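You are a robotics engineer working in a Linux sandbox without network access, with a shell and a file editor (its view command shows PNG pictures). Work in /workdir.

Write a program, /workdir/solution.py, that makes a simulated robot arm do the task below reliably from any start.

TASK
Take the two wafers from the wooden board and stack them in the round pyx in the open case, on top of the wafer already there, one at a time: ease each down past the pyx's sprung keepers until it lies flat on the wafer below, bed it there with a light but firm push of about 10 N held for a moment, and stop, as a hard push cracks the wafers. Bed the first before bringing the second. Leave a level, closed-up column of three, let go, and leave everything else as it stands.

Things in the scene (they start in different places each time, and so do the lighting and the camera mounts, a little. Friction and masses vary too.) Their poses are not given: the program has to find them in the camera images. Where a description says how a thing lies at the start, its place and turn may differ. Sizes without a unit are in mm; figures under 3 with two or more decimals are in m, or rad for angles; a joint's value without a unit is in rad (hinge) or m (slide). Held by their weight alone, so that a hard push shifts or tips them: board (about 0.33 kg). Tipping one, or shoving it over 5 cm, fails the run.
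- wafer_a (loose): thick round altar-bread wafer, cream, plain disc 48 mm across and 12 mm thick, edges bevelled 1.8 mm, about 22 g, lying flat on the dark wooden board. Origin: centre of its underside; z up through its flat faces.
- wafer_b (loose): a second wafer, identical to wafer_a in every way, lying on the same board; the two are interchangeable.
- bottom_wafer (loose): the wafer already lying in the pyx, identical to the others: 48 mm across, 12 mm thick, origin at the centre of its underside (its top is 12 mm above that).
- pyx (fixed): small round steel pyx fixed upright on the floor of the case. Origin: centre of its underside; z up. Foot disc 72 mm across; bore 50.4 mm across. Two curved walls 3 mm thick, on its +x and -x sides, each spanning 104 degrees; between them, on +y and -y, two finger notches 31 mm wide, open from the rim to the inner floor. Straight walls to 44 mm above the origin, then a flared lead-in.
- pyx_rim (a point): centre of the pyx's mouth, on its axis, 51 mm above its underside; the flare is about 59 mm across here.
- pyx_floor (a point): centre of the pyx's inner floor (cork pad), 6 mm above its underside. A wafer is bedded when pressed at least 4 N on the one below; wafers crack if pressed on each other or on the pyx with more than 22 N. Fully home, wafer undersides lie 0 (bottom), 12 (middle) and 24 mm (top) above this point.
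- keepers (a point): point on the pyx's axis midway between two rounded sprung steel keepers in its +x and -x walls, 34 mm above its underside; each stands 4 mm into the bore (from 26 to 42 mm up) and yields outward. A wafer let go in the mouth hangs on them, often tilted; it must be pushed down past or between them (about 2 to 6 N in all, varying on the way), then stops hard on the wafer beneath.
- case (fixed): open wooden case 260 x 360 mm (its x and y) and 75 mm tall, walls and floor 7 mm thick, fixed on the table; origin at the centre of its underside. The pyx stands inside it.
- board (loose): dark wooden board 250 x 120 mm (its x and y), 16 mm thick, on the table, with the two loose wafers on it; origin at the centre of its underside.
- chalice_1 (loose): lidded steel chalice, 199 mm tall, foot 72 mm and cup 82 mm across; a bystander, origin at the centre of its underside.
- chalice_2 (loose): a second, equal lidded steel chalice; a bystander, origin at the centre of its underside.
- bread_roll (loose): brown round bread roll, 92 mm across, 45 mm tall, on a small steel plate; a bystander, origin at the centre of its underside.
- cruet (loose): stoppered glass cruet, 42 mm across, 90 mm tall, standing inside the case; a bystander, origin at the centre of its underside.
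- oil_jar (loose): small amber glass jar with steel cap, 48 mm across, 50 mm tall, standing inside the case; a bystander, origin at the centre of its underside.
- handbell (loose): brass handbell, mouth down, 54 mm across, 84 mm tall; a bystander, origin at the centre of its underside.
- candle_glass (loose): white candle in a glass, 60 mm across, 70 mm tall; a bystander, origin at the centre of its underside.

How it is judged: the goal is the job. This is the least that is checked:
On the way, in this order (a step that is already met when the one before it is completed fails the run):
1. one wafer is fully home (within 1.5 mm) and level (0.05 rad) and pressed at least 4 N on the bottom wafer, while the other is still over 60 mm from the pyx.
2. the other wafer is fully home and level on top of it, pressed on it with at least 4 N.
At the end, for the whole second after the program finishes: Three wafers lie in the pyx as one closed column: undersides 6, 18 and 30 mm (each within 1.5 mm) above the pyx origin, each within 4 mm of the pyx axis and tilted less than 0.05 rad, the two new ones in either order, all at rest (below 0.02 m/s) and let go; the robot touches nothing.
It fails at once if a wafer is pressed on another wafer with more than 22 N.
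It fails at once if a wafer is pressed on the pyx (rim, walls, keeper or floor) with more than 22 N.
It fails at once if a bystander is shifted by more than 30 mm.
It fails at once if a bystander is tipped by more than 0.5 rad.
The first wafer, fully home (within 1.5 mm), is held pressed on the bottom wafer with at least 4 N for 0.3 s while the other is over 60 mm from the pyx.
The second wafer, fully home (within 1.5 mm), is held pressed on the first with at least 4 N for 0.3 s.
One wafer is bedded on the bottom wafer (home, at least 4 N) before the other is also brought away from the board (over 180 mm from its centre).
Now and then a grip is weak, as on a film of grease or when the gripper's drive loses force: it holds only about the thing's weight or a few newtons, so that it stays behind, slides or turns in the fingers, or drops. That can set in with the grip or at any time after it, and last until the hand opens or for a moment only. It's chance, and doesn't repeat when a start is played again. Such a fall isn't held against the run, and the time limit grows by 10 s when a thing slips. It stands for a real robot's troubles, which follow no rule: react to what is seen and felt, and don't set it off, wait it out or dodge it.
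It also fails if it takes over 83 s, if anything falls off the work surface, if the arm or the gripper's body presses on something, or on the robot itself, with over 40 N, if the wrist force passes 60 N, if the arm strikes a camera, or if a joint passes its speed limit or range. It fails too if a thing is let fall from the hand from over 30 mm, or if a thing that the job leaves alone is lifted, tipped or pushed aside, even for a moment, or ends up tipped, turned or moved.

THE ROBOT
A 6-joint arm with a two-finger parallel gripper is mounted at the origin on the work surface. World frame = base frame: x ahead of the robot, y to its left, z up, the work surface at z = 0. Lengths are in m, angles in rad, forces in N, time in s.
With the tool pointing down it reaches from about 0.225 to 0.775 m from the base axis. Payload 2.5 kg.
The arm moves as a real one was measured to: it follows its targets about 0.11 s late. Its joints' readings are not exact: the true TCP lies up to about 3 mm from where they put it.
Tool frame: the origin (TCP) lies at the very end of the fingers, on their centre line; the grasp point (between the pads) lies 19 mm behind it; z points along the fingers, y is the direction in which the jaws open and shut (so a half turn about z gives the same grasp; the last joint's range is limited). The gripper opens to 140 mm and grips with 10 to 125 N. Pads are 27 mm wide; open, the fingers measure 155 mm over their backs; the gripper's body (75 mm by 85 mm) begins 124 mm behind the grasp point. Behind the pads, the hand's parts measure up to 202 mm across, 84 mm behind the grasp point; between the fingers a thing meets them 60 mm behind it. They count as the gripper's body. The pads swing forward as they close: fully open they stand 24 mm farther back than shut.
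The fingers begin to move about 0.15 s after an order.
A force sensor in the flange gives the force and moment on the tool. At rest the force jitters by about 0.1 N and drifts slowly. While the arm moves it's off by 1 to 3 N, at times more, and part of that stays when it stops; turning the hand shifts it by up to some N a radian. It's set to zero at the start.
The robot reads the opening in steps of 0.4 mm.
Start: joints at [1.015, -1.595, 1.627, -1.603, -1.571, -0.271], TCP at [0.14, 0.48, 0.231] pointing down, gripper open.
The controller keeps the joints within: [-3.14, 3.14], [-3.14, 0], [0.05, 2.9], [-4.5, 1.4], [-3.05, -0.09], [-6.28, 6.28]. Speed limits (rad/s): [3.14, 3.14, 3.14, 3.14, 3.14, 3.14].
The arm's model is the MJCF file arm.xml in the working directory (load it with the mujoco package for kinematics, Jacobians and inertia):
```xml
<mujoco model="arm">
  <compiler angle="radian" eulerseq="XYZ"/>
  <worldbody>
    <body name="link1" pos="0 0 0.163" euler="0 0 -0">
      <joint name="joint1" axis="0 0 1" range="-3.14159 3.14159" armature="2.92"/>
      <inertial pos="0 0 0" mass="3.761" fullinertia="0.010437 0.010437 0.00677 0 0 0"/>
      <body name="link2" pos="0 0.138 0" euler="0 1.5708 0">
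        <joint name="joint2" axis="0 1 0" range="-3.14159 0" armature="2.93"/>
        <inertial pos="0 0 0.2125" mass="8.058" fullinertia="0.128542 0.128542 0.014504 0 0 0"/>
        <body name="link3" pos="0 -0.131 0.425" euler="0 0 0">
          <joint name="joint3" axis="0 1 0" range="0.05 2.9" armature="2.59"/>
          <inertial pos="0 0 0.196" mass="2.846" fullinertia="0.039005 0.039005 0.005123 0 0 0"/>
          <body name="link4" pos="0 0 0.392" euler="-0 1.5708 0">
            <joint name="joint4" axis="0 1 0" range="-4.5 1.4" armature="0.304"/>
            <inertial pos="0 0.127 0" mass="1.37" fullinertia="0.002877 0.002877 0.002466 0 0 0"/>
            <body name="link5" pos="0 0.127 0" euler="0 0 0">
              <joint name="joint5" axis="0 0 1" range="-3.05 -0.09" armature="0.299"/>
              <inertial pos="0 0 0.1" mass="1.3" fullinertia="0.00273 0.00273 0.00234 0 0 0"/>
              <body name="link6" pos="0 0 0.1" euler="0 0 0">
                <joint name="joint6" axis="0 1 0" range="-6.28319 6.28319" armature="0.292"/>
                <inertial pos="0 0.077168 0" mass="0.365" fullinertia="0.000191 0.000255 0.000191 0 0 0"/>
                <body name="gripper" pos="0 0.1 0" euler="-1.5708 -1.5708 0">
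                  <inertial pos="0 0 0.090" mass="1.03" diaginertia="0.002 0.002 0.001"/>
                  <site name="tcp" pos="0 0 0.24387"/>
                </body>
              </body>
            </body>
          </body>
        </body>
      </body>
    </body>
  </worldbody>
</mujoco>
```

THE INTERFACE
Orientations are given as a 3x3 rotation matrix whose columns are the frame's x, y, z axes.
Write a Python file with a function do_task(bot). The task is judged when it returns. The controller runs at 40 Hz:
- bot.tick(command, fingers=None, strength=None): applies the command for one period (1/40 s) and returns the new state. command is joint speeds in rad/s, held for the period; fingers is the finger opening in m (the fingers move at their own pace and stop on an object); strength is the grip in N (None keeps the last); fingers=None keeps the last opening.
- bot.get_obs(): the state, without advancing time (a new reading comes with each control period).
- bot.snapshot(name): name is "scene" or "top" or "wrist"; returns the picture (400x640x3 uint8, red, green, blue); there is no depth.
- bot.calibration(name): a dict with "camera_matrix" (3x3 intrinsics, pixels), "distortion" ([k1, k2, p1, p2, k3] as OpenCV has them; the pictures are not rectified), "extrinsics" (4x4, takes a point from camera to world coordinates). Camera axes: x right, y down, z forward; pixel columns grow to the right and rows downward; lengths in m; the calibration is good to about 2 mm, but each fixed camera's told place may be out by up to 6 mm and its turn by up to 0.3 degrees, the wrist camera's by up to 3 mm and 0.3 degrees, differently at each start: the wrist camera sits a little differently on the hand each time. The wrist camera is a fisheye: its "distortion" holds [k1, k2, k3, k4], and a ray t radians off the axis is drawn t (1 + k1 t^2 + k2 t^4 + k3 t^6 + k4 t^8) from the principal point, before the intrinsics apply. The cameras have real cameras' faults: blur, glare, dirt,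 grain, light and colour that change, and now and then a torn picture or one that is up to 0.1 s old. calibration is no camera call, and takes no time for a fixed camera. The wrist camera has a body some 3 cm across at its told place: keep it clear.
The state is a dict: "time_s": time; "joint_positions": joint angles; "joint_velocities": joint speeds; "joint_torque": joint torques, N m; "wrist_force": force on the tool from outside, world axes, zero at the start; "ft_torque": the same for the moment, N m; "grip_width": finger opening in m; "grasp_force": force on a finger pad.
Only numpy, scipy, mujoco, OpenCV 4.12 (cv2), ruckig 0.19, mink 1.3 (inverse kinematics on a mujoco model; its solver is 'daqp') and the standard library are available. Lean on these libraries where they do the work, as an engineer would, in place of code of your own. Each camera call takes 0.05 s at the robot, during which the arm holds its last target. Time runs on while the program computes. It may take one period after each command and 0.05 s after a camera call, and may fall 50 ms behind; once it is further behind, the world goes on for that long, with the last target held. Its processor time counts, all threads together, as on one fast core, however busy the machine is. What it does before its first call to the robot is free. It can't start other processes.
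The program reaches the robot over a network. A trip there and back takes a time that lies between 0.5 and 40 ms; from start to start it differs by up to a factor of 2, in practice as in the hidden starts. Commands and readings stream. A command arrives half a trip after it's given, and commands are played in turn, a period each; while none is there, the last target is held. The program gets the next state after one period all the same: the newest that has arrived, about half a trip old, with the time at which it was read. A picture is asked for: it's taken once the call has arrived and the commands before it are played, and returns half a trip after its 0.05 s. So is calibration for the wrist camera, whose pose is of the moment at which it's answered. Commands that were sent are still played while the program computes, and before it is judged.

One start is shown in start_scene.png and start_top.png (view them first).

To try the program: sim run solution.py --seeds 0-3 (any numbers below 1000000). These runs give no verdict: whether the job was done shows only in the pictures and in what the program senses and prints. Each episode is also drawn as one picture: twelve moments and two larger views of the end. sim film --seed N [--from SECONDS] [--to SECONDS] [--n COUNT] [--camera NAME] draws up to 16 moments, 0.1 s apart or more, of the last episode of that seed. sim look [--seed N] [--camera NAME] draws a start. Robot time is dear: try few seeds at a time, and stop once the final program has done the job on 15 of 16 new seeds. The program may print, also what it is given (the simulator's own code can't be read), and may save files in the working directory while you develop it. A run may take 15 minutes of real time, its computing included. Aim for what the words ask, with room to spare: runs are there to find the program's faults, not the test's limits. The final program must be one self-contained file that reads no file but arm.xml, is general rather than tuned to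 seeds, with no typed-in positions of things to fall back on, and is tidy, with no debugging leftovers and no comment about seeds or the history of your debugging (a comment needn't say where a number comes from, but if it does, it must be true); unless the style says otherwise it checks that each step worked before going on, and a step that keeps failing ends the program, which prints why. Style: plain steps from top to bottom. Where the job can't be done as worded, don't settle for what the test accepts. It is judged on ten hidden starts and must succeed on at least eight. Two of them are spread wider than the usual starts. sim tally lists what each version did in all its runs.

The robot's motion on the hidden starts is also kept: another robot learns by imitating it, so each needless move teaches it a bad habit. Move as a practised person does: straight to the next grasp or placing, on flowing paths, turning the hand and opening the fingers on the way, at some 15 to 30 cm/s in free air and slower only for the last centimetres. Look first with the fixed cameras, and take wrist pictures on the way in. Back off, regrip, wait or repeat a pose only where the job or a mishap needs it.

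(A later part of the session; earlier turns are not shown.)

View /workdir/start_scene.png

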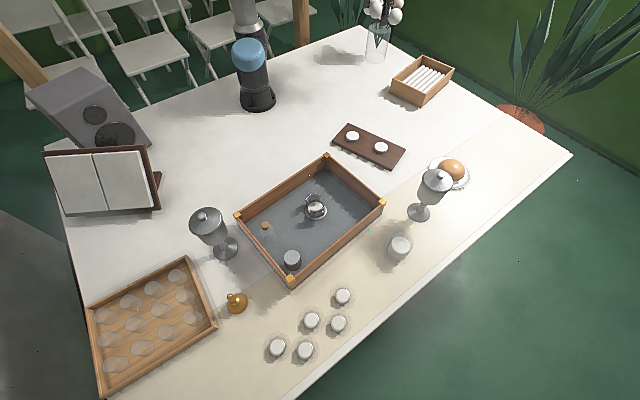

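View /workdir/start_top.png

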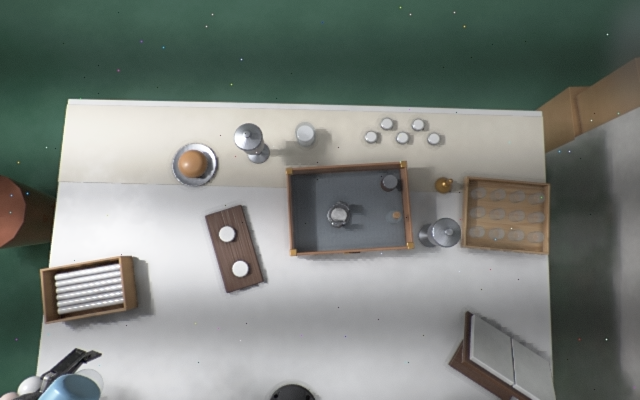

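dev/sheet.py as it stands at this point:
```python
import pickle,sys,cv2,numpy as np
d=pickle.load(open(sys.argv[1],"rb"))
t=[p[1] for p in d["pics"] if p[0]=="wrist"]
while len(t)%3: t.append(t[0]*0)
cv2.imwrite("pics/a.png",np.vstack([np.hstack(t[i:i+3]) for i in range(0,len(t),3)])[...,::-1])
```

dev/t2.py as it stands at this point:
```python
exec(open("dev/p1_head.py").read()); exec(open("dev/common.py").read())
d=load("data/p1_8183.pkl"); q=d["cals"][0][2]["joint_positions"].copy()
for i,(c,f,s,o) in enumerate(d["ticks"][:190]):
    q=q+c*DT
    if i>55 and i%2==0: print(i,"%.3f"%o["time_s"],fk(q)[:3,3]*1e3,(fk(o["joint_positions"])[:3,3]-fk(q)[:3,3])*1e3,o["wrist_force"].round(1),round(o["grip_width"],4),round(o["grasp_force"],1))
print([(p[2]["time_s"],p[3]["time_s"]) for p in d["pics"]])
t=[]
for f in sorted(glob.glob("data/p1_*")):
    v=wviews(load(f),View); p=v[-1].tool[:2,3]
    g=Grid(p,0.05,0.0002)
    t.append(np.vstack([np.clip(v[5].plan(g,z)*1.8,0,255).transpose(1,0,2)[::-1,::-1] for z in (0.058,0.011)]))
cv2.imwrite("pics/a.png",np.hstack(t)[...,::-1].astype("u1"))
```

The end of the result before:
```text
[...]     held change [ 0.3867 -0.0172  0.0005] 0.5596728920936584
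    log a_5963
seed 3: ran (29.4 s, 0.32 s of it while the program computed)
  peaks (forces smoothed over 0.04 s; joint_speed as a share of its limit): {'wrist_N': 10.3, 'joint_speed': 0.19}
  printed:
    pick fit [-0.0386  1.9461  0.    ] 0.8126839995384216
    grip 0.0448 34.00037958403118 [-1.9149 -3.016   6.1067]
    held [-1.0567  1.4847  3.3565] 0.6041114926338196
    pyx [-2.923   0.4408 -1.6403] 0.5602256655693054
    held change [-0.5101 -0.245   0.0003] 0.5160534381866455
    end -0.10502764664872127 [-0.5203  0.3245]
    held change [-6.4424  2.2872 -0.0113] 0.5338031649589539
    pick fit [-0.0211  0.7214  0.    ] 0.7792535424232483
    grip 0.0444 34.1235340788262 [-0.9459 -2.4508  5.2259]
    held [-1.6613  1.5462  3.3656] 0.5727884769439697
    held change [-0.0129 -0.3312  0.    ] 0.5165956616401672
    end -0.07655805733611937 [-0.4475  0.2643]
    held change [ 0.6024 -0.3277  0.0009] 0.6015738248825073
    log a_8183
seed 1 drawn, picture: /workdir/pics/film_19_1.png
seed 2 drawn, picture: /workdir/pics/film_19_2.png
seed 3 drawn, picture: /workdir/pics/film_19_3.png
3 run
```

```bash
cd /workdir; cat > dev/tr.py <<'E'
exec(open("dev/common.py").read()); import sys
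np.set_printoptions(precision=2)
d=load(sys.argv[1]); k=int(sys.argv[2])
for r in d["notes"][::k]: print(" ".join("%7.2f"%x for x in r))
E
python dev/tr.py data/a_8183.pkl 4; python dev/sheet.py data/a_8183.pkl
```

View /workdir/pics/film_19_3.png

View /workdir/pics/a.png

```text
   7.45   37.27   36.50   -0.35    0.07    0.09  573.86 -180.62   44.40   34.59
   7.55   36.33   35.70    0.11   -0.16   -0.36  573.86 -180.62   44.40   34.59
   7.65   35.51   34.90    0.32   -0.09   -0.21  573.86 -180.62   44.40   34.59
   7.75   34.72   34.10    0.12   -0.21    0.34  573.86 -180.62   44.40   34.59
   7.85   33.90   33.30   -0.04   -0.00    0.21  573.86 -180.62   44.40   34.59
   7.95   33.10   32.50    0.14   -0.26    0.26  573.86 -180.62   44.40   34.59
   8.05   32.30   31.70   -0.07    0.28    0.90  573.86 -180.62   44.40   34.59
   8.15   31.50   30.90    0.12   -0.29    0.38  573.86 -180.62   44.40   34.59
   8.25   30.70   30.10   -0.14   -0.15   -0.29  573.86 -180.62   44.40   34.59
   8.35   29.90   29.30   -0.05   -0.25   -0.20  573.86 -180.62   44.40   34.59
   8.45   29.10   28.50    0.40   -0.53    0.21  573.86 -180.62   44.40   34.59
   8.55   28.32   27.70    0.02   -0.00   -0.37  573.86 -180.62   44.40   34.59
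   8.65   27.51   26.90   -0.08    0.49   -0.42  573.86 -180.62   44.40   34.59
   8.75   26.72   26.10   -0.08    0.56   -0.11  573.86 -180.62   44.40   34.59
   8.85   25.90   25.30   -0.70    0.41   -0.27  573.86 -180.62   44.40   34.59
   8.95   25.11   24.50   -0.23    0.22   -0.20  573.86 -180.62   44.40   34.59
   9.05   24.31   23.70    0.03    0.66   -0.12  573.86 -180.62   44.40   34.59
   9.15   23.51   22.90    0.00    0.27    0.07  573.86 -180.62   44.40   34.59
   9.25   22.71   22.10   -0.31    0.36    0.04  573.86 -180.62   44.40   34.59
   9.35   21.90   21.30   -0.80    0.03    0.25  573.86 -180.62   44.40   34.59
   9.45   21.11   20.50   -0.92    0.00    0.48  573.86 -180.62   44.40   34.64
   9.55   20.44   19.70   -0.96   -0.13    2.73  573.86 -180.62   44.40   34.79
   9.65   19.77   18.90   -0.44    0.46    3.44  573.86 -180.62   44.40   34.83
   9.75   19.00   18.10   -0.45    0.05    3.62  573.86 -180.62   44.40   34.83
   9.85   18.17   17.30   -0.44    0.14    3.09  573.86 -180.62   44.40   34.82
   9.95   17.38   16.50   -0.19    0.11    3.51  573.86 -180.62   44.40   34.86
  10.05   16.61   15.70   -0.59    0.39    3.85  573.86 -180.62   44.40   34.83
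  10.15   15.77   14.90   -0.53    0.53    3.25  573.86 -180.62   44.40   34.80
  10.25   14.93   14.10   -0.18    0.15    3.12  573.86 -180.62   44.40   34.77
  10.35   14.10   13.30   -0.83   -0.25    1.98  573.86 -180.62   44.40   34.74
  10.45   13.27   12.50   -1.02   -0.40    1.68  573.86 -180.62   44.40   34.73
  10.55   12.45   11.70   -1.12    0.12    1.78  573.86 -180.62   44.40   34.74
  10.65   11.65   10.90   -0.66    0.09    1.12  573.86 -180.62   44.40   34.72
  10.75   10.84   10.10   -0.11    0.09    0.91  573.86 -180.62   44.40   34.73
  10.85   10.05    9.30   -0.75    0.00    1.92  573.86 -180.62   44.40   34.72
  10.95    9.24    8.50   -0.84    0.18    2.21  573.86 -180.62   44.40   34.71
  11.05    8.44    7.70   -0.30    0.11    1.79  573.86 -180.62   44.40   34.73
  11.15    7.64    6.90   -0.23    0.55    1.60  573.86 -180.62   44.40   34.71
  11.25    6.82    6.10   -0.47    0.05    1.62  573.86 -180.62   44.40   34.69
  11.35    5.99    5.30   -0.34   -0.21    0.27  573.86 -180.62   44.40   34.67
  11.45    5.17    4.52   -0.57   -0.00    0.29  573.86 -180.62   44.40   34.65
  11.55    4.39    3.87   -0.49    0.12   -0.19  573.86 -180.62   44.40   34.61
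  11.65    3.73    3.34   -0.84    0.40   -0.33  573.86 -180.62   44.40   34.60
  11.75    3.19    2.90   -0.62    0.00   -0.28  573.86 -180.62   44.40   34.62
  11.85    2.76    2.55   -0.47   -0.08   -0.85  573.86 -180.62   44.40   34.63
  11.95    2.41    2.26   -0.38    0.32   -0.96  573.86 -180.62   44.40   34.64
  12.05    2.13    2.03   -0.56    0.02   -0.83  573.86 -180.62   44.40   34.64
  12.15    1.90    1.83   -0.55    0.15   -0.87  573.86 -180.62   44.40   34.63
  12.25    1.68    1.63   -0.53    0.25   -0.89  573.86 -180.62   44.40   34.64
  12.35    1.48    1.43    0.10    0.15   -1.16  573.86 -180.62   44.40   34.65
  12.45    1.28    1.23   -0.03   -0.33   -0.77  573.86 -180.62   44.40   34.65
  12.55    1.08    1.03   -0.60    0.11   -1.02  573.86 -180.62   44.40   34.66
  12.65    0.87    0.83   -0.28   -0.21   -1.28  573.86 -180.62   44.40   34.66
  12.75    0.66    0.63   -0.29    0.10   -1.26  573.86 -180.62   44.40   34.66
  12.85    0.45    0.43   -0.37    0.11   -1.01  573.86 -180.62   44.40   34.66
  12.95    0.26    0.23   -0.48    0.02   -1.50  573.86 -180.62   44.40   34.66
  13.05    0.12    0.03   -0.78    0.38    0.34  573.86 -180.62   44.40   34.84
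  13.15    0.07   -0.17   -1.91    0.09    2.56  573.86 -180.61   44.40   34.98
  13.25    0.03   -0.37   -2.51    0.53    4.82  573.84 -180.60   44.40   35.16
  13.35   -0.03   -0.57   -3.68    0.92    6.98  573.79 -180.58   44.40   35.33
  13.45   -0.04   -0.65   -4.42    0.72    8.86  573.73 -180.54   44.40   35.43
  13.55   -0.06   -0.69   -3.62    0.74    8.88  573.66 -180.51   44.40   35.44
  13.65   -0.07   -0.72   -3.25    0.59    8.78  573.61 -180.47   44.40   35.43
  13.75   -0.08   -0.75   -3.26    0.90    8.91  573.56 -180.44   44.40   35.44
  13.85   -0.06   -0.79   -2.80    0.33    9.05  573.52 -180.42   44.40   35.45
  13.95   -0.07   -0.82   -2.62    0.87    8.87  573.49 -180.40   44.40   35.45
  14.05   -0.08   -0.84   -2.59    0.33    9.28  573.45 -180.38   44.40   35.47
  14.15   -0.08   -0.87   -2.32    0.86    9.33  573.43 -180.36   44.40   35.47
  14.25   -0.08   -0.89   -2.13    0.68    9.56  573.41 -180.34   44.40   35.48
  14.35   -0.09   -0.92   -2.39    0.66    9.54  573.38 -180.32   44.40   35.49
  14.45   -0.09   -0.94   -1.99    0.92    9.70  573.37 -180.31   44.40   35.50
  14.55   -0.11   -0.96   -1.90    0.96    9.50  573.35 -180.30   44.40   35.51
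  21.27   25.02   24.30    0.02   -0.53    0.14  574.45 -180.76   44.40   34.59
  21.38   24.12   23.50   -0.00   -0.26    0.02  574.45 -180.76   44.40   34.59
  21.48   23.30   22.70    0.35   -0.25    0.26  574.45 -180.76   44.40   34.59
  21.57   22.51   21.90    0.09   -0.23    0.03  574.45 -180.76   44.40   34.59
  21.68   21.72   21.10    0.15   -0.52   -0.27  574.45 -180.76   44.40   34.59
  21.77   20.91   20.30   -0.12    0.05    0.40  574.45 -180.76   44.40   34.59
  21.88   20.11   19.50    0.61    0.34    0.62  574.45 -180.76   44.40   34.59
  21.98   19.32   18.70    0.10   -0.17    0.51  574.45 -180.76   44.40   34.59
  22.07   18.50   17.90    0.40    0.31   -0.27  574.45 -180.76   44.40   34.59
  22.18   17.72   17.10    0.38   -0.30   -0.23  574.45 -180.76   44.40   34.59
  22.27   16.91   16.30   -0.02    0.22   -0.22  574.45 -180.76   44.40   34.59
  22.38   16.12   15.50   -0.22    0.21    0.63  574.45 -180.76   44.40   34.59
  22.48   15.31   14.70   -0.48   -0.05    0.46  574.45 -180.76   44.40   34.59
  22.57   14.51   13.90    0.30   -0.26    0.19  574.45 -180.76   44.40   34.59
  22.68   13.72   13.10    0.26   -0.58    0.51  574.45 -180.76   44.40   34.59
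  22.77   12.91   12.30    0.39    0.21    0.25  574.45 -180.76   44.40   34.59
  22.88   12.11   11.50    0.20    0.53   -0.00  574.45 -180.76   44.40   34.59
  22.98   11.31   10.70    0.57    0.32    0.59  574.45 -180.76   44.40   34.59
  23.07   10.50    9.90    0.81    0.05   -0.01  574.45 -180.76   44.40   34.59
  23.18    9.70    9.10    0.52    0.43   -0.25  574.45 -180.76   44.40   34.60
  23.27    8.95    8.30   -0.28    0.76    0.90  574.45 -180.76   44.40   34.68
  23.38    8.24    7.50   -0.08    0.15    2.26  574.45 -180.76   44.40   34.79
  23.48    7.55    6.70   -0.51    0.38    2.64  574.45 -180.76   44.40   34.83
  23.57    6.78    5.90   -0.17    0.47    3.06  574.45 -180.76   44.40   34.84
  23.68    5.98    5.10   -0.23    0.57    3.11  574.45 -180.76   44.40   34.84
  23.77    5.19    4.34   -0.81    0.46    3.29  574.45 -180.76   44.40   34.84
  23.88    4.45    3.72   -1.22    0.13    3.19  574.45 -180.76   44.40   34.81
  23.98    3.84    3.22   -1.28    0.35    3.26  574.45 -180.76   44.40   34.78
  24.07    3.31    2.81   -0.46    0.25    3.04  574.45 -180.76   44.40   34.77
  24.18    2.90    2.47   -1.00    0.14    2.20  574.45 -180.76   44.40   34.74
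  24.27    2.56    2.20   -1.19    0.22    2.32  574.45 -180.76   44.40   34.74
  24.38    2.28    1.98   -0.98    0.58    2.17  574.45 -180.76   44.40   34.74
  24.48    2.06    1.78   -0.94   -0.01    2.15  574.45 -180.76   44.40   34.74
  24.57    1.85    1.58   -0.97    0.16    1.75  574.45 -180.76   44.40   34.74
  24.68    1.64    1.38   -0.68    0.42    1.70  574.45 -180.76   44.40   34.74
  24.77    1.44    1.18   -1.01    0.13    1.93  574.45 -180.76   44.40   34.71
  24.88    1.23    0.98   -0.91    0.14    1.55  574.45 -180.76   44.40   34.72
  24.98    1.03    0.78   -0.86    0.30    1.71  574.45 -180.76   44.40   34.69
  25.07    0.82    0.58   -1.08    0.64    1.65  574.45 -180.76   44.40   34.70
  25.18    0.62    0.38   -0.95    0.80    1.90  574.45 -180.76   44.40   34.71
  25.27    0.41    0.18   -0.77    0.88    1.19  574.45 -180.76   44.40   34.69
  25.38    0.22   -0.02   -0.91    0.32    1.57  574.45 -180.76   44.40   34.72
  25.48    0.09   -0.22   -1.35    0.48    2.67  574.45 -180.76   44.40   34.86
  25.57    0.03   -0.42   -2.55    0.60    5.48  574.44 -180.75   44.40   35.04
  25.68   -0.01   -0.59   -3.40    0.62    7.71  574.39 -180.73   44.40   35.20
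  25.77   -0.03   -0.63   -3.60    0.80    8.49  574.33 -180.70   44.40   35.24
  25.88   -0.03   -0.66   -3.29    0.38    8.84  574.28 -180.67   44.40   35.25
  25.98   -0.03   -0.70   -3.11    0.87    8.73  574.24 -180.64   44.40   35.26
  26.07   -0.05   -0.73   -2.84    0.36    8.93  574.20 -180.62   44.40   35.27
  26.18   -0.05   -0.76   -2.63    0.83    9.00  574.17 -180.60   44.40   35.28
  26.27   -0.06   -0.79   -2.61    0.66    9.14  574.14 -180.58   44.40   35.29
  26.38   -0.06   -0.82   -2.72    0.70    9.19  574.10 -180.56   44.40   35.30
  26.48   -0.07   -0.84   -2.39    0.70    9.36  574.08 -180.54   44.40   35.31
  26.57   -0.07   -0.86   -2.30    0.33    9.47  574.06 -180.53   44.40   35.32
  26.68   -0.08   -0.88   -2.40    0.07    9.48  574.03 -180.52   44.40   35.33
  26.77   -0.08   -0.91   -1.94    0.64    9.98  574.01 -180.50   44.40   35.34
```

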